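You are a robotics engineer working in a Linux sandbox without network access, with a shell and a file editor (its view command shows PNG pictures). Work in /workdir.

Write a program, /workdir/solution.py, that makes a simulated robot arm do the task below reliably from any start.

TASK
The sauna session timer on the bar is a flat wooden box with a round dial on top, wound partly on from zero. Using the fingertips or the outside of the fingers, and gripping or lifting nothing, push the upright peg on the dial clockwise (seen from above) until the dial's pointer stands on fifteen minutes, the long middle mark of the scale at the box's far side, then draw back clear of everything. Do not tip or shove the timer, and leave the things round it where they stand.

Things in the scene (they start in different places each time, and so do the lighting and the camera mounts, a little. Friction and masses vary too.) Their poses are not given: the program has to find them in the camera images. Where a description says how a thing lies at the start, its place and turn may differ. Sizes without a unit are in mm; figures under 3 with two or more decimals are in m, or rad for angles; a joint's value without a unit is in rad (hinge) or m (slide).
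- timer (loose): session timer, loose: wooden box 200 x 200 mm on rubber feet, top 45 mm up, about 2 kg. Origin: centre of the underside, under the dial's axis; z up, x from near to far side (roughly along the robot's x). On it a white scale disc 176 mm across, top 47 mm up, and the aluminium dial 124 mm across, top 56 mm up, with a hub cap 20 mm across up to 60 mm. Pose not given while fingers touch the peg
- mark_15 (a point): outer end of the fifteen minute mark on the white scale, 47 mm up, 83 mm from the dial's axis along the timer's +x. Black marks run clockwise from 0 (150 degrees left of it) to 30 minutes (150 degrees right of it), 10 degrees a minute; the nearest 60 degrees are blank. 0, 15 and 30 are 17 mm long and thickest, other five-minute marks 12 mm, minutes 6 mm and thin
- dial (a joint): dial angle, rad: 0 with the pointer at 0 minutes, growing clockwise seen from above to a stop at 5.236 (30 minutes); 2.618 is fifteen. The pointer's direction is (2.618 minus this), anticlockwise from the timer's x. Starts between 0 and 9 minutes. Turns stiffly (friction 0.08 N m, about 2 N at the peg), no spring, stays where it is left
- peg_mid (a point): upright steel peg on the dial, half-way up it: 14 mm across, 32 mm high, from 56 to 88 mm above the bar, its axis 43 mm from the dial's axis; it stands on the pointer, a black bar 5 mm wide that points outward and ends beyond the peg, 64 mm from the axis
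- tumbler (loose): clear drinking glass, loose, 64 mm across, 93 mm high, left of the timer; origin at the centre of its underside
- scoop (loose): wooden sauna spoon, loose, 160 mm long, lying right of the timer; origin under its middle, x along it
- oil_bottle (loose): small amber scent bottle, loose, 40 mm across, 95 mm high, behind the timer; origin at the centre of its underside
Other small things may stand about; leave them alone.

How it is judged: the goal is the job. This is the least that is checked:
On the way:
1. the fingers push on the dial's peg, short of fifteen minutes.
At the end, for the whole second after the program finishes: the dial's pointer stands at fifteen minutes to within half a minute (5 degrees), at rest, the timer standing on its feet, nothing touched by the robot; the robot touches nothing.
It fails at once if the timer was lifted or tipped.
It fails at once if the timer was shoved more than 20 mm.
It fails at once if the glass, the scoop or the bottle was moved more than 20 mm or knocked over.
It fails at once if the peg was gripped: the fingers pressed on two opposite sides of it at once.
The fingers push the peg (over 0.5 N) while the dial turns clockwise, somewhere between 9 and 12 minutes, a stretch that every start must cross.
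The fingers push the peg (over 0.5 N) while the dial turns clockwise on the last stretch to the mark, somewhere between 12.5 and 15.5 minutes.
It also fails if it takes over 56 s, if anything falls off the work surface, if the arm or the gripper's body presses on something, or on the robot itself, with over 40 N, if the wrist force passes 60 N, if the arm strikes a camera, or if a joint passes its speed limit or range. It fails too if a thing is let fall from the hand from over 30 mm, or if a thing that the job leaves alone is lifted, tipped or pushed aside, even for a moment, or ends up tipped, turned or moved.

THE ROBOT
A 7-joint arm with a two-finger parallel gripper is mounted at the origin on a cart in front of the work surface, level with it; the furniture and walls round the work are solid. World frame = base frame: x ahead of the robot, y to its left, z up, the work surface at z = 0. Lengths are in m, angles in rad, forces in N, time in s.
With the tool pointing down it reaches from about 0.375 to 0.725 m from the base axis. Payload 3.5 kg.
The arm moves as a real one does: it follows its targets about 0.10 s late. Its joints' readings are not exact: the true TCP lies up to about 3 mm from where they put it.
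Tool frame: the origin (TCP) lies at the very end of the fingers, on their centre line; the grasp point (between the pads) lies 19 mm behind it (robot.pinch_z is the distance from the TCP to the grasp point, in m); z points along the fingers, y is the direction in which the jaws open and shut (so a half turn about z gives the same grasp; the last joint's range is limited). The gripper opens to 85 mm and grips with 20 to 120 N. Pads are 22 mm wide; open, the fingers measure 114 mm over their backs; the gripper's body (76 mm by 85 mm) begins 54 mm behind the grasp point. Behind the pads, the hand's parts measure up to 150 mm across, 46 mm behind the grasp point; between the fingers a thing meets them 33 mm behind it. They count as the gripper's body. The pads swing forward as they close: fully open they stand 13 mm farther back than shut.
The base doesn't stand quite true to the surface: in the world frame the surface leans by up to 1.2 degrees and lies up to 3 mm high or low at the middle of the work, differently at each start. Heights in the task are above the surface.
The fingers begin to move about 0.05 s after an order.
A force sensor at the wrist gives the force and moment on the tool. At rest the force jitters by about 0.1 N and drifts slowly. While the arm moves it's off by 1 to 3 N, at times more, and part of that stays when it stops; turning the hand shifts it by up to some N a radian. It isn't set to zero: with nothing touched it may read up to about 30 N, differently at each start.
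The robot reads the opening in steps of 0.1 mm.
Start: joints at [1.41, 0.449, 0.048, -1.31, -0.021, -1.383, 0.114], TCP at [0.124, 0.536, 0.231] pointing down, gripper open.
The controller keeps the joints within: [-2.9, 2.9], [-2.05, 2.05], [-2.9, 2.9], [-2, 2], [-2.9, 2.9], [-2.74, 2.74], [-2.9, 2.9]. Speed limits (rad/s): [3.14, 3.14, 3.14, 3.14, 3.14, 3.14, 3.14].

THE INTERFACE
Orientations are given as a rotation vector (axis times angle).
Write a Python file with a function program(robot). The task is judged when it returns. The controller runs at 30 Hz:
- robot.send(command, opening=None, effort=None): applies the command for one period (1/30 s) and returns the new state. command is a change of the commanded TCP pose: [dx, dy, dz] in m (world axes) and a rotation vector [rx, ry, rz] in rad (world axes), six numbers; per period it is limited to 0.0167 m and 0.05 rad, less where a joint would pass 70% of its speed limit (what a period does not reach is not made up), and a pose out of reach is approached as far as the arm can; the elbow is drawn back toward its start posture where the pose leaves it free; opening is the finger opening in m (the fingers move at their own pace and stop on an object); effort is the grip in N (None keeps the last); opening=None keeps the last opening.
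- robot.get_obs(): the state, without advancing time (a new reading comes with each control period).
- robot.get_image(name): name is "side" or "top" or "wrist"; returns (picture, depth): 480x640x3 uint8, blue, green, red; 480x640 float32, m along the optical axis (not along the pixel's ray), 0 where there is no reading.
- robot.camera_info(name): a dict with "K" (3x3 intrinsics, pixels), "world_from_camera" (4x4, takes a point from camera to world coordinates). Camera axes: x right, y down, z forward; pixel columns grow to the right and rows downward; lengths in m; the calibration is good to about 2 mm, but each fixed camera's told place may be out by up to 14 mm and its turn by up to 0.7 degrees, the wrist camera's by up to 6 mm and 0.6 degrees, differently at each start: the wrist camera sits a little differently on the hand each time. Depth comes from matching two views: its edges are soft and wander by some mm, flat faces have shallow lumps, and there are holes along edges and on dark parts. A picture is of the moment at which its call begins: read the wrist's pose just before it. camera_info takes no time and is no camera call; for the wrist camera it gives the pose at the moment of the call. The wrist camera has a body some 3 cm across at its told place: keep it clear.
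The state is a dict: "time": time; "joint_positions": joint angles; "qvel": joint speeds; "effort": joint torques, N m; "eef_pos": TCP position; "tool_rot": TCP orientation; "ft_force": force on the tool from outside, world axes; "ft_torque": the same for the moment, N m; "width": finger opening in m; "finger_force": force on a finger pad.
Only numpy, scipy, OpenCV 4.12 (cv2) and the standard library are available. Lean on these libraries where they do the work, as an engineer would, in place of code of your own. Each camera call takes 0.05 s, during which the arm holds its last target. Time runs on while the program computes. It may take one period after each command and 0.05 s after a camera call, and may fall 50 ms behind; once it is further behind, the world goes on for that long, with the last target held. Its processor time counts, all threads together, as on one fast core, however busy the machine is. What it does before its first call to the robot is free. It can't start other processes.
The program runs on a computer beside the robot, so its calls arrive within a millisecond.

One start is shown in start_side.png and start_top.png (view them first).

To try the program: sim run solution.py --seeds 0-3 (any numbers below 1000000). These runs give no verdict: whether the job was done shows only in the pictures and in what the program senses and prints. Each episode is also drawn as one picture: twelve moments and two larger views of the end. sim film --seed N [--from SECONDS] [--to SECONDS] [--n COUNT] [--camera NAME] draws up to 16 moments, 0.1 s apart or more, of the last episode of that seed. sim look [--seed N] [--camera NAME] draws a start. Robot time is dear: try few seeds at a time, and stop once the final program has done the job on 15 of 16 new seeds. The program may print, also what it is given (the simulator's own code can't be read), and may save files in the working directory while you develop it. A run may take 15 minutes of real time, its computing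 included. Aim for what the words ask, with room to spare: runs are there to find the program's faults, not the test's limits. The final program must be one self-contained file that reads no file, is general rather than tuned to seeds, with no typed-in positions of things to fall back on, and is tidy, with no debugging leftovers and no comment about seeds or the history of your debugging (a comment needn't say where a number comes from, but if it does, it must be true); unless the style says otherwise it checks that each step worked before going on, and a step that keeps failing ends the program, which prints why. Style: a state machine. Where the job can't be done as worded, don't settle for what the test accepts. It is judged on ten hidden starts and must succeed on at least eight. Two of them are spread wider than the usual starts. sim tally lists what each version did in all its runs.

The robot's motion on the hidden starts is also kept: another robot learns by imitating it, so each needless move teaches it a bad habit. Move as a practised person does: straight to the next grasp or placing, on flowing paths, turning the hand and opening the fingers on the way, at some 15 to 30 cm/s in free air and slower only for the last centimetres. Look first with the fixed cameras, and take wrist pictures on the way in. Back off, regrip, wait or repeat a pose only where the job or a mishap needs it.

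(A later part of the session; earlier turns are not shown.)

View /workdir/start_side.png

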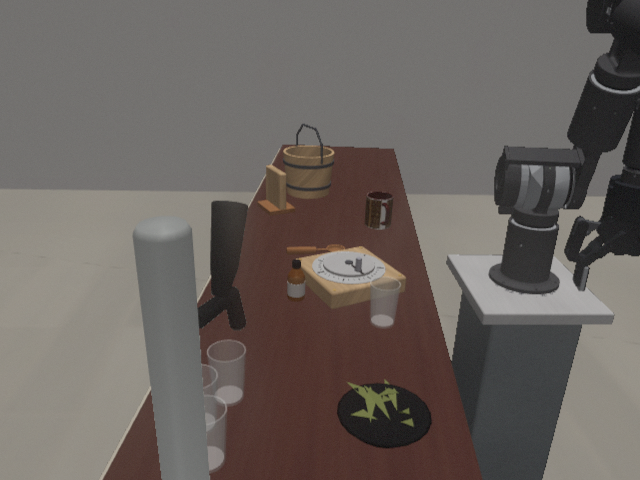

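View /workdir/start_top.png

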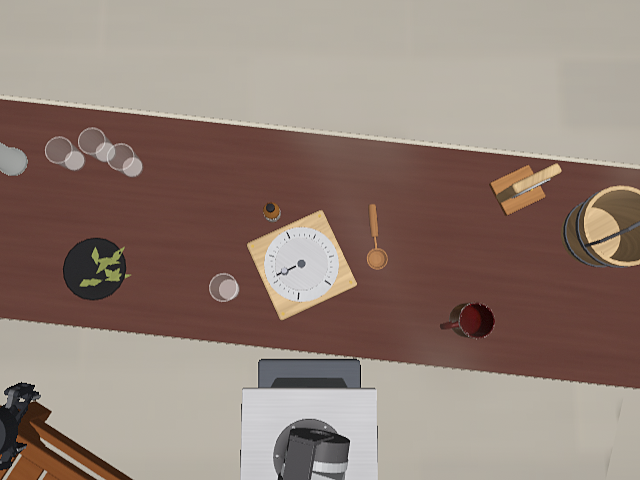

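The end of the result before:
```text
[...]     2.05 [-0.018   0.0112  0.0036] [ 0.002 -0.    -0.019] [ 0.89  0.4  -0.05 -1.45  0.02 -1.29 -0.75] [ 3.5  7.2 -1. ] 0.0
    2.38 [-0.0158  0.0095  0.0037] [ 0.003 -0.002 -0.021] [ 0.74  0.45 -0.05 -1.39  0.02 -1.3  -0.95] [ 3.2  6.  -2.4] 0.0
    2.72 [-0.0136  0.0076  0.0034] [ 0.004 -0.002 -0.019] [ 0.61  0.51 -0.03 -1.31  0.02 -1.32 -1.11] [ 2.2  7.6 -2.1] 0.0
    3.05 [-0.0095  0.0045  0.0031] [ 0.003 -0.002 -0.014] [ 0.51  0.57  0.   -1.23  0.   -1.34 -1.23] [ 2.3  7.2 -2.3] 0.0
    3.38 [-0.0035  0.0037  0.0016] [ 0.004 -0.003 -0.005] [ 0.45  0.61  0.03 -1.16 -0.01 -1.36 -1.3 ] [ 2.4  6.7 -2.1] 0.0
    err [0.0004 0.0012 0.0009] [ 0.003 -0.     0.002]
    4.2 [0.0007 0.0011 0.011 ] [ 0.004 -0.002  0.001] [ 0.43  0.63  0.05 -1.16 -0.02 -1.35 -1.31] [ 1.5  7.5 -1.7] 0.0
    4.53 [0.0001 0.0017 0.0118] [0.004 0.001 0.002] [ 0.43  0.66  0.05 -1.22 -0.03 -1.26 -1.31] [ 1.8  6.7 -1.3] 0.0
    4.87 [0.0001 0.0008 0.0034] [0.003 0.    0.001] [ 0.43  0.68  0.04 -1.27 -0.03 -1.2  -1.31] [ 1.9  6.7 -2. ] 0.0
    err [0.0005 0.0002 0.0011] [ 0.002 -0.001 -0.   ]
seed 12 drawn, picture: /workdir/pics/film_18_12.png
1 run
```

```bash
cd /workdir; cat > dev/v2.py <<'E'
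import pickle,glob,cv2,numpy as np
def dv(z,a,b): return cv2.applyColorMap(np.clip((z-a)/(b-a)*255,0,255).astype('u1'),cv2.COLORMAP_TURBO)
rows=[]
for f in sorted(glob.glob('dev/hov_*.pkl')):
    r=pickle.load(open(f,'rb'))
    rows.append(np.hstack([r[1][1],r[2][1],dv(r[2][2],0.05,0.3)]))
cv2.imwrite('dev/a.png',np.vstack(rows))
E
python3 dev/v2.py
```

View /workdir/dev/a.png

View /workdir/pics/film_17_6.png

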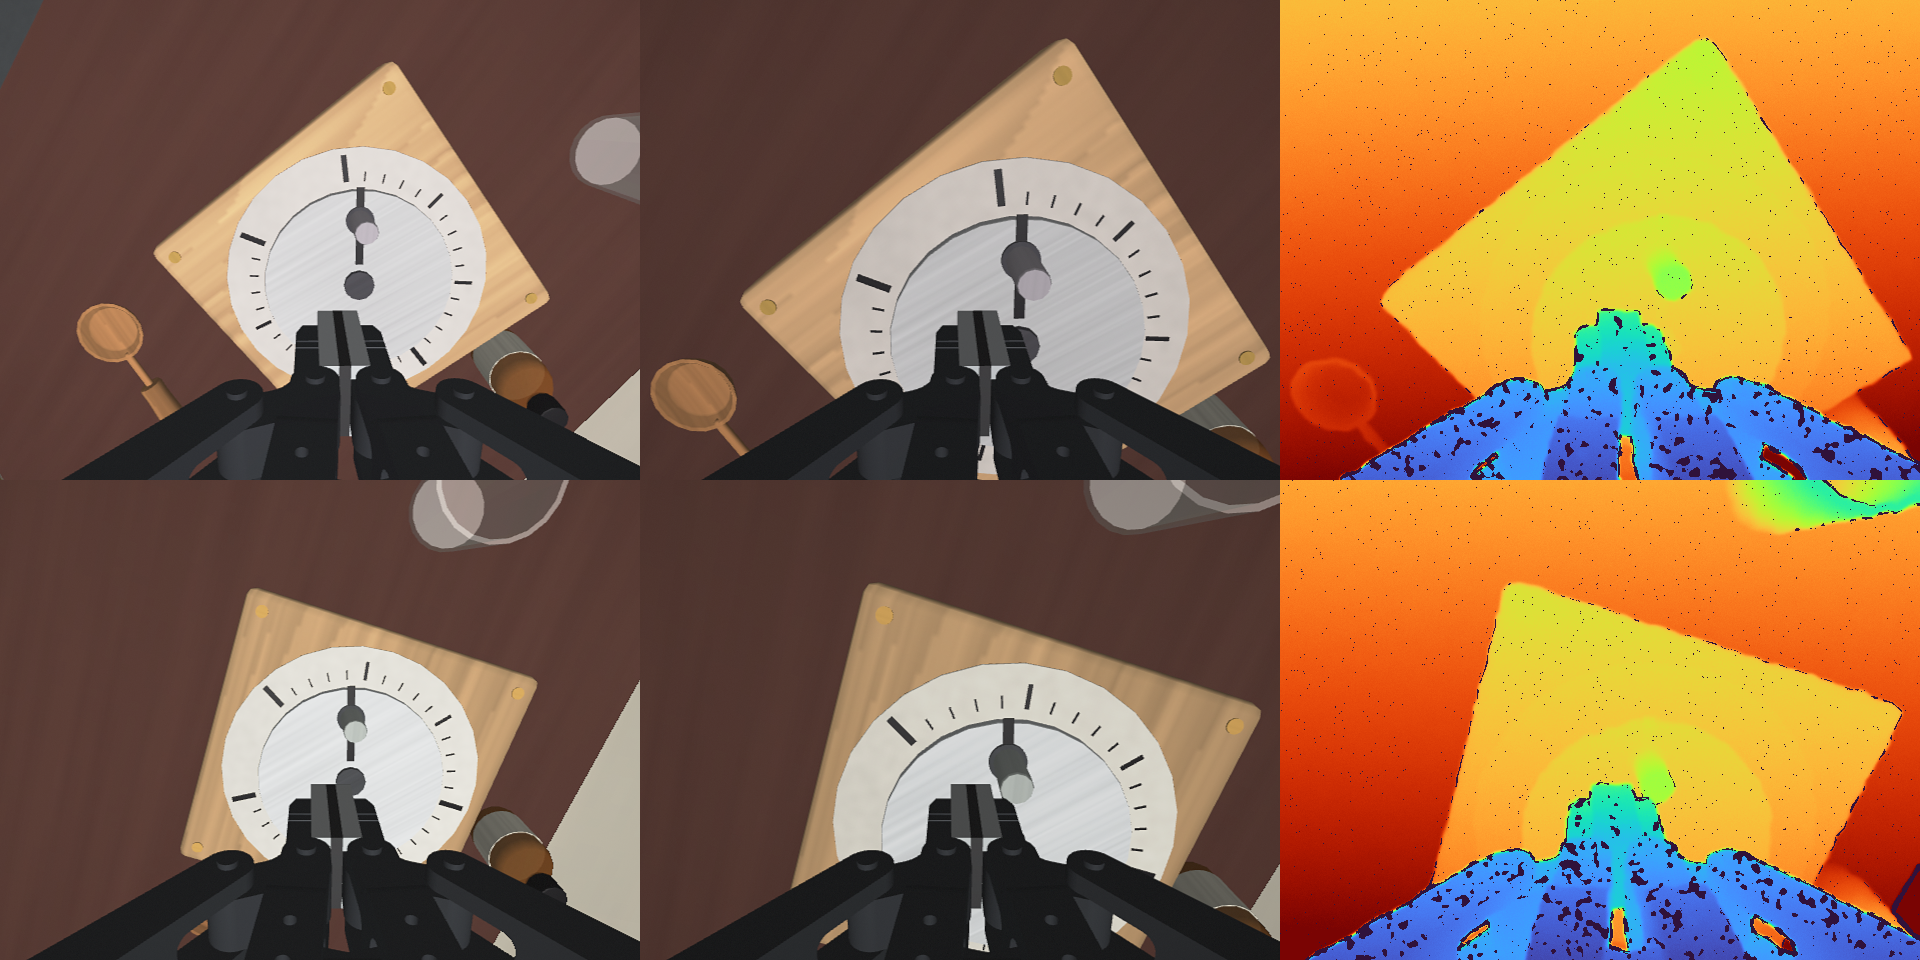

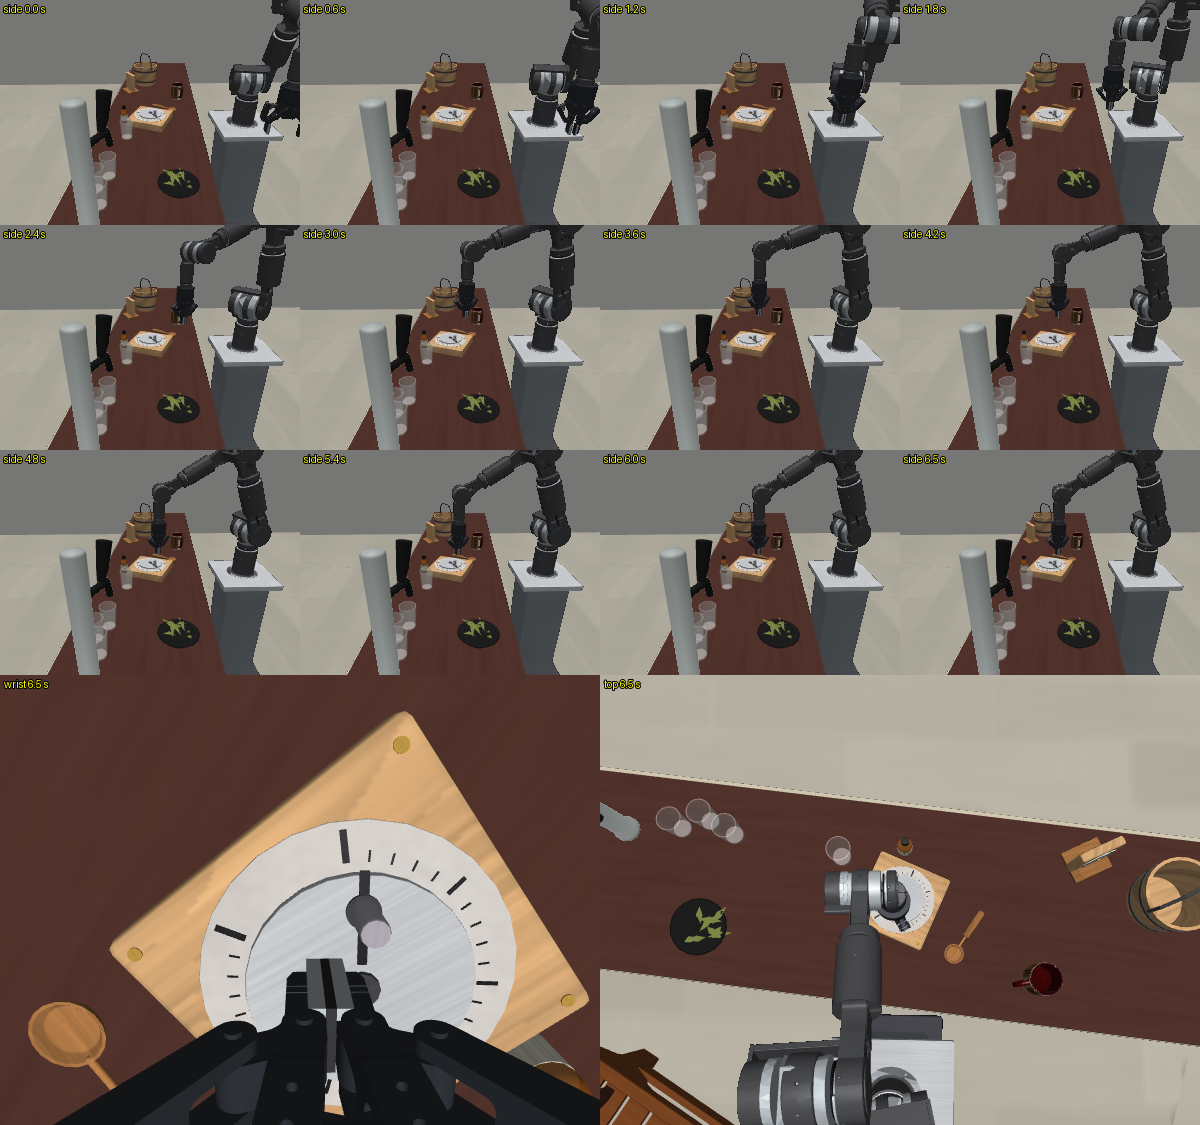

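```bash
cd /workdir; cat > solution.py <<'E'
"""Wind the sauna timer on to fifteen minutes.

The shut fingers come down behind the peg and push it round with the back of
one finger, the hand turning with the dial. The top camera finds the timer; the
wrist camera refines its place on the way in and reads the pointer against the
scale during the push.

States: LOCATE -> APPROACH -> PUSH -> WITHDRAW -> VERIFY -> DONE.
After a mishap the hand withdraws, reads the dial and approaches again.

Lengths are in m; directions are in rad, anticlockwise from the world's x.
"""
from dataclasses import dataclass
from enum import Enum, auto

import cv2
import numpy as np
from scipy.interpolate import BSpline
from scipy.ndimage import gaussian_filter1d, grey_closing, uniform_filter1d
from scipy.optimize import least_squares
from scipy.spatial.transform import Rotation

cv2.setNumThreads(1)

UP = np.array([0.0, 0.0, 1.0])

# The timer. Heights are above the bar.
SCALE_Z, SCALE_RADIUS = 0.047, 0.088
POINTER_Z = 0.057
HUB_RADIUS = 0.010
PEG_ORBIT, PEG_RADIUS = 0.043, 0.007
MINUTE = np.radians(10)

# The arm and the hand.
PERIOD = 1 / 30
ARM_LAG = 0.10
MIN_GRIP = 20
STANDOFF = PEG_RADIUS + 0.012       # peg's axis to the TCP, with a finger's back on the peg
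WRIST_TURN = np.radians(157)        # usable turn of the hand from the arm's own direction
MAX_SKEW = np.radians(18)           # of the finger's back from square to the push
TRANSIT_RADIUS = 0.45               # the way in bends round the base at this distance
BUMP_FORCE = 10.0                   # N; the dial needs about 2

# The motion. Heights are the fingertips', above the bar.
PUSH_Z, CLEAR_Z, HOVER_Z = 0.067, 0.125, 0.19
LOOK_HEIGHTS = (0.175, 0.145, 0.115)
RUN_UP = np.radians(15)             # the push begins this far behind the peg
LEAD_IN = 0.010                     # level stretch before and after the push
FREE_SPEED, FREE_ACCEL, BRAKING = 0.28, 0.5, 0.2
TURN_SPEED, TURN_BRAKING = 0.95, 1.3            # rad/s and rad/s^2 of the dial
LOOK_ANGLES = np.radians([115, 85, 55, 28, 10])  # still to go
BLEND = 0.15                        # share of a correction taken up each period

AIM_TOLERANCE = np.radians(1.5)
END_TOLERANCE = np.radians(4.0)
LOST_PEG = np.radians(20)           # pointer this far from the finger: it is not being pushed
MAX_TRIES = 3


class Mishap(Exception):
    """A step did not work."""


def unit(angle):
    """Horizontal unit vector(s) in the given direction(s)."""
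    return np.stack([np.cos(angle), np.sin(angle), np.zeros_like(angle)], axis=-1)


def bearing(vector):
    return np.arctan2(vector[1], vector[0])


def wrap(angle):
    return (angle + np.pi) % (2 * np.pi) - np.pi


# ------------------------------------------------------------------ seeing

@dataclass
class Timer:
    centre: np.ndarray      # of the white scale's top face
    fifteen: float          # direction of the fifteen minute mark
    to_go: float            # clockwise turn from the pointer to that mark

    @property
    def pointer(self):
        return self.fifteen + self.to_go

    @property
    def minutes(self):
        return 15 - self.to_go / MINUTE


class View:
    """One picture, sampled at points of the world."""

    def __init__(self, robot, camera):
        info = robot.camera_info(camera)
        self.picture = robot.get_image(camera)[0]
        self.intrinsics = info["K"]
        self.axes = info["world_from_camera"][:3, :3]
        self.eye = info["world_from_camera"][:3, 3]

    def sample(self, points):
        """Blue and red at a 2-d array of points; black outside the picture."""
        pixels = (points - self.eye) @ (self.axes @ self.intrinsics.T)
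        pixels = (pixels[..., :2] / pixels[..., 2:]).astype(np.float32)
        colour = cv2.remap(self.picture, pixels, None, cv2.INTER_LINEAR).astype(np.float32)
        return colour[..., 0], colour[..., 2]

    def sample_polar(self, centre, radii, angles):
        return self.sample(centre + radii[:, None, None] * unit(angles))


def find_disc(view):
    """Rough centre of the white disc with its dark hub, anywhere in the arm's reach."""
    step, half = 0.004, 28
    x, y = np.meshgrid(np.arange(0.15, 0.95, step), np.arange(-0.65, 0.65, step))
    plane = np.stack([x, y, np.full_like(x, SCALE_Z)], axis=-1)
    offsets = np.arange(-half, half + 1) * step
    radius = np.hypot(*np.meshgrid(offsets, offsets))
    disc = ((radius > HUB_RADIUS) & (radius < SCALE_RADIUS)).astype(np.float32)
    match = cv2.matchTemplate(view.sample(plane)[0], disc, cv2.TM_CCOEFF_NORMED)
    _, best, _, (column, row) = cv2.minMaxLoc(match)
    if best < 0.6:
        raise Mishap("the timer is not in the top picture")
    return plane[row + half, column + half]


def fit_rim(view, guess):
    """Centre and radius, in the level plane of the guess, of the edge from white to wood."""
    radii = np.arange(0.050, 0.130, 0.0005)
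    angles = np.radians(np.arange(0, 360, 2.0))
    blue, red = view.sample_polar(guess, radii, angles)
    bright = red > 0.55 * np.percentile(red, 90)
    pale = blue > 0.76 * red
    run = 6
    white, wood = (uniform_filter1d((bright & kind).astype(float), run, axis=0)
                   for kind in (pale, ~pale))
    edge = white[:-run] + wood[run:]
    seen = edge.max(axis=0) > 1.8
    if seen.sum() < 40:
        raise Mishap("too little of the scale's rim is in view")
    reach = (radii[:-run] + radii[run - 1:-1])[edge.argmax(axis=0)] / 2
    rim = (reach[:, None] * unit(angles))[seen, :2]

    def misfit(circle):
        return np.linalg.norm(rim - circle[:2], axis=1) - circle[2]

    circle = np.array([0.0, 0.0, SCALE_RADIUS])
    for loss in ("soft_l1", "cauchy"):
        circle = least_squares(misfit, circle, loss=loss, f_scale=0.001, ftol=1e-4).x
    if (abs(misfit(circle)) < 0.0015).sum() < 40 or abs(circle[2] / SCALE_RADIUS - 1) > 0.1:
        raise Mishap("the scale's rim does not fit a circle of its size")
    return guess + [circle[0], circle[1], 0.0], circle[2]


def best_direction(angles, score, near, within):
    """Direction and height of the highest score, no farther than `within` from `near`."""
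    best = np.where(abs(wrap(angles - near)) <= within, score, -np.inf).argmax()
    return near + wrap(angles[best] - near), score[best]


def find_fifteen(view, centre, near, within):
    """Direction of the middle mark, by matching the whole pattern of marks."""
    per_minute = 40
    angles = np.arange(36 * per_minute) * MINUTE / per_minute
    ring = view.sample_polar(centre, np.linspace(0.068, 0.081, 14), angles)[0].mean(axis=0)
    # Only narrow dark lines count, so the hand in front of the scale does not.
    ink = grey_closing(ring, size=int(0.8 * per_minute), mode="wrap") - ring
    ink = gaussian_filter1d(ink, 3, mode="wrap") / np.percentile(ring, 90)
    marks = np.arange(-15, 16)
    weights = np.select([marks % 15 == 0, marks % 5 == 0], [4.0, 2.0], 0.4)
    score = np.average([np.roll(ink, m * per_minute) for m in marks], axis=0, weights=weights)
    direction, contrast = best_direction(angles, score, near, within)
    if contrast < 0.06:
        raise Mishap("the scale's marks cannot be read")
    return direction


def find_pointer(view, centre):
    """Direction of the pointer: a radial dark bar with bright dial on both sides of it."""
    angles = np.radians(np.arange(0, 360, 0.5))
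    radii = np.r_[np.arange(0.018, 0.035, 0.002), np.arange(0.052, 0.060, 0.001)]
    hub = centre + (POINTER_Z - SCALE_Z) * UP
    across = unit(angles + np.pi / 2)
    left, bar, right = (view.sample_polar(hub + side * across, radii, angles)[0]
                        for side in (-0.0045, 0.0, 0.0045))
    contrast = np.clip(np.minimum(left, right) - bar, 0, None) / np.percentile(bar, 90)
    score = gaussian_filter1d(contrast.mean(axis=0), 4, mode="wrap")
    if score.max() < 0.1:
        raise Mishap("the pointer cannot be seen")
    return angles[score.argmax()]


def read_from_top(robot):
    view = View(robot, "top")
    centre, _ = fit_rim(view, find_disc(view))
    fifteen = find_fifteen(view, centre, 0.0, np.pi)
    return Timer(centre, fifteen, wrap(find_pointer(view, centre) - fifteen))


def read_from_wrist(robot, known):
    view = View(robot, "wrist")
    centre, radius = fit_rim(view, known.centre)
    # The disc's true size fixes its distance from the camera, and so its height.
    centre = view.eye + (centre - view.eye) * SCALE_RADIUS / radius
    fifteen = find_fifteen(view, centre, known.fifteen, 1.5 * MINUTE)
    return Timer(centre, fifteen, wrap(find_pointer(view, centre) - fifteen))


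# ------------------------------------------------------------------ moving

class Hand:
    """Streams targets for the shut, downward hand; `yaw` is the direction of the tool's x."""

    def __init__(self, robot):
        self.robot = robot
        self.state = robot.get_obs()
        self.target = self.position.copy()
        self.yaw = self.measured_yaw
        self.sent_position = self.target.copy()
        self.sent_rotation = Rotation.from_rotvec(self.state["tool_rot"])
        self.expected = self.target.copy()      # where the lagging arm should be by now
        self.trim = np.zeros(3)                 # cancels the arm's steady error
        self.usual_force = np.array(self.state["ft_force"])
        self.bump = 0.0

    @property
    def position(self):
        return np.asarray(self.state["eef_pos"])

    @property
    def measured_yaw(self):
        return bearing(Rotation.from_rotvec(self.state["tool_rot"]).as_matrix()[:, 0])

    def step(self, target, yaw):
        """Send one period's target."""
        position = target + self.trim
        rotation = Rotation.from_euler("xz", [np.pi, yaw])
        command = np.r_[position - self.sent_position,
                        (rotation * self.sent_rotation.inv()).as_rotvec()]
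        before = self.state["time"]
        self.state = self.robot.send(command, opening=0.0, effort=MIN_GRIP)
        self.target, self.yaw = target, yaw
        self.sent_position, self.sent_rotation = position, rotation

        elapsed = self.state["time"] - before
        self.expected += (target - self.expected) * elapsed / (ARM_LAG + elapsed)
        self.trim = np.clip(self.trim + 0.05 * (self.expected - self.position), -0.015, 0.015)

        surprise = self.state["ft_force"] - self.usual_force
        self.usual_force += 0.02 * surprise
        self.bump = np.linalg.norm(surprise)

    def check_free(self):
        if self.bump > BUMP_FORCE:
            raise Mishap(f"the hand met a resistance of {self.bump:.0f} N")


def spline_weights(controls, end_speed):
    """One row of weights per period: `row @ controls` glides along their B-spline."""
    count = len(controls)
    knots = np.r_[0, 0, np.linspace(0, 1, count - 1), 1, 1]
    basis = BSpline(knots, np.eye(count), 2)
    u = np.linspace(0, 1, 400)
    legs = np.linalg.norm(np.diff(basis(u) @ controls, axis=0), axis=1)
    along = np.r_[0, np.cumsum(legs)]
    speed = np.minimum(np.sqrt(2 * FREE_ACCEL * along),
                       np.sqrt(end_speed ** 2 + 2 * BRAKING * (along[-1] - along)))
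    speed = np.minimum(speed, FREE_SPEED)
    times = np.r_[0, np.cumsum(2 * legs / (speed[:-1] + speed[1:]))]
    ticks = np.linspace(0, times[-1], round(times[-1] / PERIOD) + 1)[1:]
    return basis(np.interp(ticks, times, u))


# ------------------------------------------------------------------ the job

class State(Enum):
    LOCATE = auto()
    APPROACH = auto()
    PUSH = auto()
    WITHDRAW = auto()
    VERIFY = auto()
    DONE = auto()
    FAILED = auto()


class Job:
    """Each state's method does its step and returns the next state, or raises Mishap."""

    def __init__(self, robot):
        self.robot = robot
        self.hand = Hand(robot)
        self.timer = None           # the latest reading
        self.centre = None          # eases toward the latest reading's centre
        self.arc = None             # where on its circle the finger's back would have the peg
        self.max_facing = None      # the hand turns with the dial only below this direction
        self.flip = 0.0             # 0: wrist camera outside the peg's circle; pi: inside

    def run(self):
        steps = {State.LOCATE: (self.locate, State.LOCATE),
                 State.APPROACH: (self.approach, State.WITHDRAW),
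                 State.PUSH: (self.push, State.WITHDRAW),
                 State.WITHDRAW: (self.withdraw, State.FAILED),
                 State.VERIFY: (self.verify, State.APPROACH)}
        mishaps = dict.fromkeys(steps, 0)
        state = State.LOCATE
        while state in steps:
            step, recovery = steps[state]
            try:
                state = step()
            except Mishap as mishap:
                print(f"{state.name}: {mishap}")
                mishaps[state] += 1
                if mishaps[state] >= MAX_TRIES:
                    print(f"Giving up: {state.name} failed {MAX_TRIES} times.")
                    if recovery is State.WITHDRAW:
                        self.withdraw()
                    recovery = State.FAILED
                state = recovery
        print(state.name)

    # Geometry of the push.

    def facing(self, arc):
        """Direction along the finger's back: radial, as far as the wrist turns."""
        return min(arc, self.max_facing)

    def behind(self, arc):
        """Unit vector from the peg to the finger that pushes it."""
        return unit(self.facing(arc) + np.pi / 2)

    def push_point(self, arc):
        return (self.centre + PEG_ORBIT * unit(arc) + STANDOFF * self.behind(arc)
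                + (PUSH_Z - SCALE_Z) * UP)

    def measured_arc(self):
        """Where the arm's own readings put the peg, given contact."""
        behind = unit(self.hand.measured_yaw + self.flip + np.pi / 2)
        peg = self.hand.position - STANDOFF * behind - self.timer.centre
        return self.arc + wrap(bearing(peg) - self.arc)

    def choose_turn(self):
        """Pick the finger that lets the wrist follow the whole sweep."""
        limit = bearing(self.timer.centre) + WRIST_TURN
        self.flip = np.pi if self.timer.pointer > limit + MAX_SKEW else 0.0
        self.max_facing = min(self.timer.pointer, limit + self.flip)

    def ease_centre(self):
        self.centre = self.centre + BLEND * (self.timer.centre - self.centre)

    def look(self):
        self.timer = read_from_wrist(self.robot, self.timer)

    def glance(self):
        """A look in passing, which may fail; tells whether it worked."""
        try:
            self.look()
        except Mishap as mishap:
            print(f"Wrist picture skipped: {mishap}")
            return False
        return True

    def way_in(self, start):
        """Control points from `start`, round the base and down, to just behind the peg."""
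        entry = self.push_point(self.arc)
        low = entry + LEAD_IN * self.behind(self.arc)
        clear, hover = (low + (z - PUSH_Z) * UP for z in (CLEAR_Z, HOVER_Z))
        return np.array([start, hover, clear, low, entry])

    def round_the_base(self, start, hover):
        """Control points between `start` and `hover`, none nearer the base than is comfortable."""
        count = int(np.linalg.norm(hover - start) / 0.13)
        points = np.linspace(start, hover, count + 2)[1:-1]
        radii = np.linalg.norm(points[:, :2], axis=1, keepdims=True)
        points[:, :2] *= np.maximum(1.0, min(TRANSIT_RADIUS, np.hypot(*hover[:2]) + 0.02) / radii)
        return points

    # The states.

    def locate(self):
        self.timer = read_from_top(self.robot)
        print(f"Timer at {self.timer.centre[:2].round(3)}, showing {self.timer.minutes:.1f} min.")
        if not -1 < self.timer.minutes < 15:
            raise Mishap("the pointer is not between 0 and 15 minutes")
        self.centre = self.timer.centre
        self.choose_turn()
        return State.APPROACH

    def approach(self):
        start, start_yaw = self.hand.target, self.hand.yaw
        self.arc = self.timer.pointer + RUN_UP
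        self.max_facing = min(self.max_facing, self.timer.pointer)
        end_yaw = self.facing(self.arc) - self.flip
        transit = self.round_the_base(*self.way_in(start)[:2])

        def controls():
            return np.insert(self.way_in(start), 1, transit, axis=0)

        weights = spline_weights(controls(), TURN_SPEED * PEG_ORBIT)
        heights = weights @ controls()[:, 2] - self.centre[2] + SCALE_Z
        looks = [int(np.flatnonzero(heights > z)[-1]) for z in LOOK_HEIGHTS if heights.max() > z]
        seen = False
        for tick, row in enumerate(weights):
            self.ease_centre()
            self.arc += BLEND * (self.timer.pointer + RUN_UP - self.arc)
            turned = (1 - np.cos(np.pi * min(tick / looks[-1], 1.0))) / 2
            self.hand.step(row @ controls(), start_yaw + turned * (end_yaw - start_yaw))
            self.hand.check_free()
            if tick in looks[:-1] or (tick == looks[-1] and not seen):
                seen |= self.glance()
            if tick == looks[-1]:
                if not seen:
                    raise Mishap("the wrist camera did not find the timer")
                if self.hand.state["width"] > 0.003:
                    raise Mishap("the fingers did not shut")
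        return State.PUSH

    def push(self):
        goal = self.timer.fifteen
        looks = [angle for angle in LOOK_ANGLES if angle < self.timer.to_go - RUN_UP]
        for _ in range(MAX_TRIES):
            while self.arc > goal:
                speed = min(TURN_SPEED, np.sqrt(2 * TURN_BRAKING * (self.arc - goal)))
                self.follow_arc(max(goal, self.arc - speed * PERIOD))
                if looks and self.arc - goal < looks[0]:
                    looks.pop(0)
                    if self.glance():
                        goal = self.corrected_goal()
            for _ in range(round(2 * ARM_LAG / PERIOD)):
                self.follow_arc(self.arc)
            self.look()
            if self.timer.to_go < AIM_TOLERANCE:
                return State.WITHDRAW
            goal = self.corrected_goal()
        raise Mishap(f"the dial sticks at {self.timer.minutes:.1f} minutes")

    def follow_arc(self, arc):
        self.arc = arc
        self.ease_centre()
        self.hand.step(self.push_point(arc), self.facing(arc) - self.flip)
        self.hand.check_free()

    def corrected_goal(self):
        """The arc at which the pointer will be on the mark, from the picture just taken."""
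        lag = self.timer.pointer - self.measured_arc()
        if abs(lag) > LOST_PEG:
            raise Mishap("the peg is not moving with the finger")
        return self.timer.fifteen - lag

    def withdraw(self):
        start = self.hand.target
        back = start + LEAD_IN * self.behind(self.arc)
        top = np.r_[back[:2], self.centre[2] + HOVER_Z - SCALE_Z]
        controls = np.array([start, back, (back + top) / 2, top])
        for row in spline_weights(controls, 0.0):
            self.hand.step(row @ controls, self.hand.yaw)
        if self.hand.position[2] < self.centre[2] + CLEAR_Z - SCALE_Z:
            raise Mishap("the hand did not come clear of the timer")
        return State.VERIFY

    def verify(self):
        self.look()
        print(f"The dial shows {self.timer.minutes:.2f} min.")
        if self.timer.to_go > END_TOLERANCE:
            raise Mishap("the pointer is short of fifteen minutes")
        if self.timer.to_go < -END_TOLERANCE:
            print("Giving up: the pointer is past fifteen minutes; a clockwise push cannot mend that.")
            return State.FAILED
        return State.DONE


def program(robot):
    Job(robot).run()
E
cat > dev/t2.py <<'E'
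import sys,glob,pickle,time; sys.path.insert(0,'.')
import solution as S, numpy as np
class R:
    def __init__(s,ci,im): s.ci,s.im=ci,im
    def camera_info(s,n): return s.ci
    def get_image(s,n): return s.im,None
def show(t,t0): print(t.centre.round(4),np.degrees([t.fifteen,t.to_go]).round(1),'%.0f ms'%((time.process_time()-t0)*1e3))
for f in sorted(glob.glob('dev/cap_*.pkl')):
    (im,z),ci=pickle.load(open(f,'rb'))['top']; t0=time.process_time(); show(S.read_from_top(R(ci,im)),t0)
for f in sorted(glob.glob('dev/hov_*.pkl')):
    r=pickle.load(open(f,'rb')); t0=time.process_time(); t=S.read_from_top(R(*r[0][:2])); print(); show(t,t0)
    for k in (1,2):
        t0=time.process_time(); t=S.read_from_wrist(R(*r[k][:2]),t); show(t,t0)
E
OMP_NUM_THREADS=1 python3 dev/t2.py
cat > dev/log.py <<'E'

# ---- development logging
import pickle, time as _t
_program = program
class _Rec:
    def __init__(s, r): s.r=r; s.log=[]; s.pics=[]; s.ci=None
    def get_obs(s): return s.r.get_obs()
    def camera_info(s,n): s.ci=s.r.camera_info(n); return s.ci
    def get_image(s,n):
        o=s.r.get_obs(); p=s.r.get_image(n); s.pics.append((n,s.ci,p[0],p[1],o)); return p
    def send(s,c,**k):
        o=s.r.send(c,**k); s.log.append((c,o)); return o
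_look=Job.look
def look(self):
    _look(self); t=self.timer; h=self.hand
    rel=Rotation.from_rotvec(h.state['tool_rot']).inv().apply(t.centre+PEG_ORBIT*unit(t.pointer)-h.position)
    print('  t%.2f c%s 15@%.1f togo %.2f lag %.1f peg_in_tool %s trim %s bump %.1f q7 %.2f'%(h.state['time'],(t.centre*1e3).round(1),np.degrees(t.fifteen),np.degrees(t.to_go),np.degrees(t.pointer-self.measured_arc()),(rel*1e3).round(1),(h.trim*1e3).round(1),h.bump,h.state['joint_positions'][6]))
Job.look=look
def program(robot):
    r=_Rec(robot)
    try: _program(r)
    finally:
        q=np.array([o['joint_positions'] for c,o in r.log]); print('  q4 min %.2f q7 %.2f..%.2f'%(q[:,3].min(),q[:,6].min(),q[:,6].max()))
        pickle.dump((r.log,r.pics),open('/workdir/dev/run_%d.pkl'%(_t.time()*1000),'wb'))
E
```

```text
[ 0.5256 -0.1869  0.047 ] [-63.  75.] 36 ms
[ 0.4378 -0.2193  0.047 ] [ 13. 124.] 24 ms
[ 0.4379 -0.0995  0.047 ] [-34.   66.5] 22 ms
[0.4551 0.2214 0.047 ] [ 28.7 135.8] 24 ms
[0.4398 0.1125 0.047 ] [-22.  114.5] 27 ms
[0.5607 0.0179 0.047 ] [-51.3  64.3] 26 ms
[ 0.5065 -0.0183  0.047 ] [-22.5 143. ] 21 ms
[0.5655 0.057  0.047 ] [-4.2 66.2] 29 ms
[0.4842 0.1142 0.047 ] [-32.5  92. ] 25 ms
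[0.4743 0.105  0.047 ] [ -7.  125.5] 26 ms
[ 0.5921 -0.0706  0.047 ] [ 32.  120.5] 21 ms
[0.5069 0.0223 0.047 ] [-12.3 134.8] 24 ms
[ 0.4991 -0.0415  0.047 ] [ 42. 128.] 31 ms
[0.6035 0.188  0.047 ] [ -4.8 108.8] 25 ms
[0.5687 0.0621 0.047 ] [-10. 104.] 18 ms
[0.5236 0.2197 0.047 ] [ -7.5 114.5] 23 ms

[ 0.5065 -0.0183  0.047 ] [-22.5 143. ] 27 ms
[ 0.5114 -0.0169  0.0532] [-23.2 142.7] 14 ms
[ 0.5118 -0.0164  0.0533] [-23.2 142.7] 13 ms

[0.6035 0.188  0.047 ] [ -4.8 108.8] 23 ms
[0.6029 0.1778 0.0524] [ -5.3 108.8] 19 ms
[0.6034 0.1782 0.0523] [ -5.3 108.8] 15 ms
```

```bash
cd /workdir; cat solution.py dev/log.py > dev/s.py; sim run dev/s.py --seeds 0-3
```

```text
seed 0: ran (9.17 s)
  peaks (forces smoothed over 0.04 s; joint_speed as a share of its limit): {'wrist_N': 3.37, 'joint_speed': 0.31}
  printed:
    Timer at [ 0.526 -0.187], showing 7.5 min.
      t3.25 c[ 514.5 -191.9   48.3] 15@-63.0 togo 74.50 lag -49.8 peg_in_tool [ -3.7  69.8 140.1] trim [ 0.3 -0.  -3.4] bump 1.5 q7 -0.47
      t3.47 c[ 514.7 -191.4   49.3] 15@-63.0 togo 75.00 lag -24.9 peg_in_tool [ -9.8  42.  116.8] trim [-0.5  1.  -4. ] bump 1.5 q7 -0.48
      t4.92 c[ 514.3 -190.8   49.7] 15@-62.8 togo 52.25 lag -7.3 peg_in_tool [-1.1 24.4 19.3] trim [-1.2 -1.5 -1.9] bump 2.1 q7 -0.24
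      t5.30 c[ 513.6 -189.1   49.7] 15@-63.0 togo 33.50 lag -7.2 peg_in_tool [-2.  24.3 19.6] trim [-1.5 -2.1 -1.7] bump 2.0 q7 0.04
      t5.72 c[ 513.3 -187.2   49.8] 15@-63.0 togo 13.00 lag -7.6 peg_in_tool [-2.5 24.6 19.7] trim [-2.  -2.5 -1.6] bump 1.7 q7 0.34
      t6.43 c[ 513.5 -185.8   49.9] 15@-63.0 togo -2.00 lag -7.4 peg_in_tool [-3.4 24.4 20.1] trim [-2.4 -1.7 -1.5] bump 0.8 q7 0.57
      t7.82 c[ 513.9 -185.2   49.8] 15@-62.8 togo -2.25 lag -20.0 peg_in_tool [ -3.   33.8 141.5] trim [-1.7 -0.8 -3.1] bump 0.7 q7 0.67
    The dial shows 15.22 min.
    DONE
      q4 min -1.63 q7 -0.48..0.67
seed 1: ran (9.23 s)
  peaks (forces smoothed over 0.04 s; joint_speed as a share of its limit): {'wrist_N': 4.17, 'joint_speed': 0.56}
  printed:
    Timer at [0.455 0.221], showing 1.4 min.
      t1.95 c[468.2 198.7  47.9] 15@28.5 togo 135.50 lag 11.0 peg_in_tool [-36.9   8.  141.7] trim [-2.8  0.4 -2.7] bump 1.9 q7 -2.12
      t2.17 c[468.5 199.4  47.7] 15@28.2 togo 135.75 lag -5.8 peg_in_tool [-12.5  24.3 117.8] trim [-3.3  1.1 -3.4] bump 1.9 q7 -2.29
      t3.62 c[467.5 199.5  48.4] 15@28.0 togo 119.00 lag 0.2 peg_in_tool [ 0.2 18.8 19. ] trim [-3.1  1.2 -1. ] bump 2.6 q7 -2.08
      t4.23 c[465.2 198.9  48.4] 15@28.5 togo 86.00 lag 0.3 peg_in_tool [-0.6 18.7 19.6] trim [-2.5  0.4 -0.6] bump 2.7 q7 -1.56
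      t4.82 c[463.2 199.6  48.4] 15@28.2 togo 58.25 lag 0.7 peg_in_tool [-0.7 18.4 19.7] trim [-2.  -0.5 -0.3] bump 2.6 q7 -1.08
      t5.40 c[461.7 201.2  48.4] 15@28.2 togo 29.75 lag 0.2 peg_in_tool [-0.6 18.8 19.8] trim [-1.7 -1.7 -0.2] bump 2.1 q7 -0.62
      t5.78 c[461.3 202.4  48.7] 15@28.2 togo 12.75 lag 0.2 peg_in_tool [-0.5 18.8 19.7] trim [-1.5 -2.6 -0.1] bump 2.6 q7 -0.35
      t6.50 c[461.2 203.4  48.8] 15@28.2 togo -3.75 lag 0.4 peg_in_tool [-0.5 18.6 20. ] trim [-2.7 -2.4 -0.2] bump 2.1 q7 -0.11
      t7.88 c[460.6 203.1  48.9] 15@28.2 togo -4.25 lag -14.9 peg_in_tool [ -1.1  29.8 141.3] trim [-2.8  0.1 -1.7] bump 1.0 q7 0.01
    The dial shows 15.42 min.
    Giving up: the pointer is past fifteen minutes; a clockwise push cannot mend that.
    FAILED
      q4 min -1.83 q7 -2.39..0.11
seed 2: ran (8.55 s)
  peaks (forces smoothed over 0.04 s; joint_speed as a share of its limit): {'wrist_N': 3.46, 'joint_speed': 0.31}
  printed:
    Timer at [ 0.438 -0.1  ], showing 8.3 min.
      t2.82 c[ 422.8 -111.1   44.3] 15@-35.0 togo 66.50 lag -33.6 peg_in_tool [-33.8  65.1 144. ] trim [-1.3 -1.2 -2.8] bump 1.9 q7 -0.63
      t3.03 c[ 422.7 -110.6   43.1] 15@-35.0 togo 67.00 lag -22.9 peg_in_tool [-15.4  41.9 120.9] trim [-1.7 -0.2 -3.5] bump 1.5 q7 -0.68
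      t4.82 c[ 420.6 -106.5   44.6] 15@-35.2 togo 22.75 lag -6.8 peg_in_tool [-3.1 23.9 18.2] trim [-0.6 -1.4 -0.6] bump 3.0 q7 -0.24
      t5.10 c[ 420.1 -105.1   44.5] 15@-35.0 togo 12.00 lag -6.4 peg_in_tool [-3.6 23.6 19.2] trim [-0.9 -1.7 -0.5] bump 3.5 q7 -0.06
      t5.82 c[ 419.9 -103.5   44.3] 15@-35.0 togo -3.00 lag -6.6 peg_in_tool [-2.5 23.7 20.8] trim [-2.4 -1.3 -0.5] bump 2.7 q7 0.18
      t7.20 c[ 419.4 -104.3   44.1] 15@-34.7 togo -3.25 lag -21.4 peg_in_tool [ -2.6  34.8 141.9] trim [-1.1 -0.9 -1.7] bump 1.0 q7 0.31
    The dial shows 15.33 min.
    DONE
      q4 min -1.82 q7 -0.75..0.31
seed 3: ran (10.38 s)
  peaks (forces smoothed over 0.04 s; joint_speed as a share of its limit): {'wrist_N': 3.47, 'joint_speed': 0.35}
  printed:
    Timer at [ 0.438 -0.219], showing 2.6 min.
      t3.48 c[ 438.2 -208.9   45. ] 15@12.0 togo 124.50 lag -1.8 peg_in_tool [  2.7  19.2 143.5] trim [-1.9  0.4 -2.5] bump 1.0 q7 -2.66
      t3.70 c[ 438.4 -208.9   45. ] 15@12.3 togo 124.25 lag -34.1 peg_in_tool [  8.8  42.9 120.8] trim [-1.3  1.5 -3.4] bump 1.2 q7 -2.74
      t5.48 c[ 439.  -209.2   45.2] 15@12.0 togo 84.50 lag -6.2 peg_in_tool [-0.9 23.6 19.8] trim [-1.   0.2 -1. ] bump 1.9 q7 -2.23
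      t6.00 c[ 438.6 -210.3   45.4] 15@12.0 togo 59.50 lag -6.4 peg_in_tool [-1.9 23.8 19.6] trim [-0.3 -0.6 -0.9] bump 2.9 q7 -1.81
      t6.52 c[ 437.7 -211.2   45.4] 15@12.0 togo 34.00 lag -6.2 peg_in_tool [-2.  23.7 19.8] trim [-0.1 -1.3 -0.8] bump 2.5 q7 -1.38
      t6.93 c[ 436.8 -211.4   45.3] 15@12.3 togo 15.25 lag -6.2 peg_in_tool [-2.6 23.7 19.8] trim [-0.1 -1.9 -0.7] bump 1.1 q7 -1.06
      t7.65 c[ 436.1 -211.3   45.3] 15@12.0 togo -2.50 lag -6.1 peg_in_tool [-1.9 23.4 20.1] trim [-1.1 -3.2 -0.4] bump 2.9 q7 -0.81
      t9.03 c[ 435.2 -211.2   43.9] 15@12.3 togo -3.25 lag -20.2 peg_in_tool [ -2.   33.8 143.1] trim [-1.2 -0.6 -1.6] bump 0.9 q7 -0.67
    The dial shows 15.32 min.
    DONE
      q4 min -1.86 q7 -2.77..0.11
seed 0 drawn, picture: /workdir/pics/film_22_0.png
seed 1 drawn, picture: /workdir/pics/film_22_1.png
seed 2 drawn, picture: /workdir/pics/film_22_2.png
seed 3 drawn, picture: /workdir/pics/film_22_3.png
4 run
```

```bash
cd /workdir; cat > dev/p.py <<'E'
import sys,glob,pickle,numpy as np
from scipy.spatial.transform import Rotation as R
np.set_printoptions(linewidth=200,suppress=True)
f=sorted(glob.glob('dev/run_*.pkl'))[int(sys.argv[1])]
log,pics=pickle.load(open(f,'rb'))
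c=np.cumsum([l[0][:3] for l in log],0)+pics[0][4]['eef_pos']; p=np.array([l[1]['eef_pos'] for l in log]); t=np.array([l[1]['time'] for l in log])
end=pics[-2][4]['time']; print(end)
for i in range(1,len(t)):
    if end-1.6<t[i]<end+0.5: print('%.2f'%t[i],(log[i][0][:3]*1e3).round(2),((p[i]-p[i-1])*1e3).round(2),((c[i]-p[i])*1e3).round(1),log[i][1]['ft_force'].round(1))
E
python3 dev/p.py 1; python3 -c "import matplotlib"
```

View /workdir/pics/film_22_1.png

```text
5.8167
4.22 [ 1.12 -1.    0.03] [ 0.96 -0.77 -0.05] [ 2.5 -4.8 -0.5] [-2.6 -0.1 -7.7]
4.25 [ 1.09 -1.04  0.03] [ 1.1  -1.08  0.  ] [ 2.5 -4.7 -0.5] [-1.8  0.1 -7.7]
4.28 [ 1.06 -1.07  0.03] [ 1.15 -1.22  0.02] [ 2.4 -4.6 -0.5] [-1.3  0.4 -8.3]
4.32 [ 1.02 -1.09  0.03] [ 1.09 -1.12 -0.  ] [ 2.3 -4.5 -0.4] [-1.8 -0.2 -8.2]
4.35 [ 0.99 -1.12  0.03] [ 1.03 -1.11 -0.01] [ 2.3 -4.6 -0.4] [-2.7 -0.1 -9. ]
4.38 [ 0.95 -1.15  0.03] [ 1.   -1.12 -0.  ] [ 2.2 -4.6 -0.4] [-3.2 -0.2 -8.9]
4.42 [ 0.92 -1.17  0.03] [ 0.95 -1.13 -0.01] [ 2.2 -4.6 -0.3] [-3.8 -0.8 -9. ]
4.45 [ 0.89 -1.2   0.03] [ 0.9  -1.16 -0.01] [ 2.2 -4.7 -0.3] [-2.6  0.6 -8.8]
4.48 [ 0.85 -1.22  0.03] [ 0.85 -1.18 -0.01] [ 2.2 -4.7 -0.3] [-3.8  0.3 -8. ]
4.52 [ 0.82 -1.25  0.03] [ 0.83 -1.2  -0.  ] [ 2.2 -4.8 -0.2] [-4.1  0.  -7.2]
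4.55 [ 0.78 -1.27  0.03] [ 0.84 -1.21  0.01] [ 2.1 -4.8 -0.2] [-3.4  0.3 -8.5]
4.58 [ 0.75 -1.3   0.03] [ 0.85 -1.23  0.03] [ 2.  -4.9 -0.2] [-3.4 -0.  -8.1]
4.62 [ 0.7  -1.32  0.03] [ 0.84 -1.21  0.04] [ 1.9 -5.  -0.2] [-3.  -0.8 -6.9]
4.65 [ 0.66 -1.34  0.02] [ 0.83 -1.16  0.04] [ 1.7 -5.2 -0.2] [-3.  -0.6 -7.2]
4.68 [ 0.62 -1.37  0.02] [ 0.81 -1.11  0.04] [ 1.5 -5.4 -0.3] [-3.4 -0.3 -6.8]
4.72 [ 0.57 -1.39  0.02] [ 0.78 -1.07  0.04] [ 1.3 -5.7 -0.3] [-2.3 -0.4 -6.7]
4.75 [ 0.52 -1.42  0.02] [ 0.75 -1.06  0.03] [ 1.1 -6.1 -0.3] [-2.4  0.3 -7.5]
4.78 [ 0.47 -1.45  0.02] [ 0.67 -1.16  0.02] [ 0.9 -6.4 -0.3] [-2.7  0.7 -7.7]
4.82 [ 0.42 -1.48  0.02] [ 0.61 -1.25  0.02] [ 0.7 -6.6 -0.3] [-2.1  1.6 -7.8]
4.90 [ 0.06 -0.88  0.24] [ 1.16 -3.11  0.04] [-0.4 -4.4 -0.1] [-2.4 -0.4 -8. ]
4.93 [ 0.04 -0.91  0.21] [ 0.24 -0.69  0.05] [-0.6 -4.6  0.1] [-2.5  0.2 -8.9]
4.97 [ 0.03 -0.94  0.18] [ 0.23 -0.57  0.07] [-0.8 -5.   0.2] [-2.1  0.2 -9.5]
5.00 [ 0.01 -0.97  0.16] [ 0.26 -0.78  0.13] [-1.1 -5.2  0.2] [ -1.2   0.1 -11.5]
5.03 [-0.01 -0.97  0.14] [ 0.24 -0.93  0.21] [-1.3 -5.2  0.2] [ -0.9   0.2 -10.4]
5.07 [-0.04 -0.95  0.12] [ 0.19 -0.92  0.22] [-1.5 -5.2  0.1] [  0.   -0.  -10.1]
5.10 [-0.05 -0.92  0.1 ] [ 0.17 -0.86  0.19] [-1.7 -5.3 -0. ] [  1.   -0.6 -10.6]
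5.18 [-0.14 -0.7   0.07] [ 0.21 -2.06  0.31] [-2.1 -4.  -0.3] [  0.2  -0.7 -10. ]
5.22 [-0.15 -0.66  0.05] [ 0.06 -0.52  0.07] [-2.3 -4.1 -0.3] [  0.3  -0.4 -10.1]
5.25 [-0.16 -0.65  0.04] [ 0.1  -0.48  0.05] [-2.6 -4.3 -0.3] [ 0.7  0.3 -9.4]
5.28 [-0.16 -0.63  0.04] [ 0.09 -0.57  0.04] [-2.8 -4.3 -0.3] [ 0.4  0.1 -9.5]
5.32 [-0.17 -0.6   0.03] [ 0.06 -0.64  0.04] [-3.  -4.3 -0.3] [  0.6   0.3 -10.3]
5.35 [-0.17 -0.55  0.03] [ 0.04 -0.68  0.04] [-3.3 -4.2 -0.4] [ 0.2  0.2 -9.8]
5.38 [-0.17 -0.5   0.02] [ 0.02 -0.67  0.04] [-3.4 -4.  -0.4] [  0.1   0.4 -10.1]
5.42 [-0.17 -0.45  0.02] [ 0.   -0.64  0.02] [-3.6 -3.8 -0.4] [-0.4  0.6 -9.4]
5.45 [-0.17 -0.39  0.02] [-0.02 -0.63 -0.01] [-3.8 -3.6 -0.3] [ 0.2 -0.2 -9.7]
5.48 [-0.16 -0.33  0.02] [-0.07 -0.68 -0.  ] [-3.9 -3.2 -0.3] [-0.   0.5 -9.9]
5.52 [-0.16 -0.25  0.01] [-0.14 -0.72  0.  ] [-3.9 -2.7 -0.3] [-0.3 -0.1 -9.3]
5.55 [-0.14 -0.17  0.01] [-0.17 -0.8  -0.01] [-3.8 -2.1 -0.3] [-0.1 -0.1 -9.2]
5.58 [-0.13 -0.08  0.01] [-0.17 -0.69 -0.07] [-3.8 -1.5 -0.2] [-0.7  0.5 -8.1]
5.62 [-0.11  0.06  0.02] [-0.11 -0.44  0.03] [-3.8 -1.  -0.2] [ 0.1 -0.3 -8.7]
5.65 [-0.1   0.11  0.02] [-0.11 -0.23  0.05] [-3.8 -0.7 -0.3] [ 0.6 -0.1 -9.6]
5.68 [-0.09  0.11  0.01] [-0.21 -0.16  0.13] [-3.7 -0.4 -0.4] [ 2.  -1.1 -9.1]
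5.72 [-0.08  0.11  0.01] [-0.29 -0.05  0.18] [-3.5 -0.2 -0.5] [ 2.  -1.3 -8.3]
5.75 [-0.07  0.1  -0.  ] [-0.33  0.04  0.16] [-3.2 -0.2 -0.7] [ 2.  -1.4 -8.3]
5.78 [-0.05  0.09 -0.01] [-0.34  0.1   0.14] [-2.9 -0.2 -0.9] [ 1.9 -1.1 -7.8]
5.82 [-0.03  0.08 -0.02] [-0.34  0.13  0.11] [-2.6 -0.2 -1. ] [ 2.  -1.2 -8.2]
5.90 [ 0.13  0.3  -0.02] [-0.55  0.27  0.17] [-1.9 -0.2 -1.2] [ 1.9 -1.2 -8. ]
5.93 [0.42 0.78 0.06] [-0.1   0.06  0.03] [-1.4  0.5 -1.2] [ 1.5 -1.5 -8. ]
5.97 [0.66 1.22 0.38] [-0.12  0.12  0.03] [-0.6  1.6 -0.8] [ 0.4 -1.6 -7.5]
6.00 [0.82 1.49 1.05] [-0.08  0.25  0.05] [0.3 2.9 0.2] [-0.8 -2.4 -7.6]
6.03 [0.83 1.49 1.91] [0.13 0.56 0.23] [1.  3.8 1.9] [-1.  -1.7 -7.1]
6.07 [0.74 1.31 2.74] [0.33 0.72 0.49] [1.4 4.4 4.1] [-0.9 -2.1 -7.3]
6.10 [0.62 1.08 3.49] [-0.03  0.97  0.93] [2.1 4.5 6.7] [-0.9 -2.  -8.5]
6.13 [0.52 0.85 4.18] [-0.19  1.24  1.8 ] [2.8 4.1 9.1] [-0.8 -2.4 -8.4]
6.17 [0.44 0.62 4.81] [0.05 1.35 2.79] [ 3.2  3.4 11.1] [-0.8 -2.1 -7.9]
6.20 [0.35 0.39 5.4 ] [0.38 1.35 3.62] [ 3.1  2.4 12.9] [-0.2 -1.5 -8.5]
6.23 [0.25 0.17 5.96] [0.91 1.28 4.34] [ 2.5  1.3 14.5] [-0.6 -2.3 -8.1]
6.27 [0.15 0.01 6.38] [1.01 1.15 4.93] [ 1.6  0.2 15.9] [-0.2 -2.7 -7.9]
6.30 [ 0.11 -0.03  6.21] [0.72 0.34 5.45] [ 1.  -0.2 16.7] [ 0.5 -2.1 -8.1]
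Traceback (most recent call last):
  File "<string>", line 1, in <module>
    import matplotlib
ModuleNotFoundError: No module named 'matplotlib'
```

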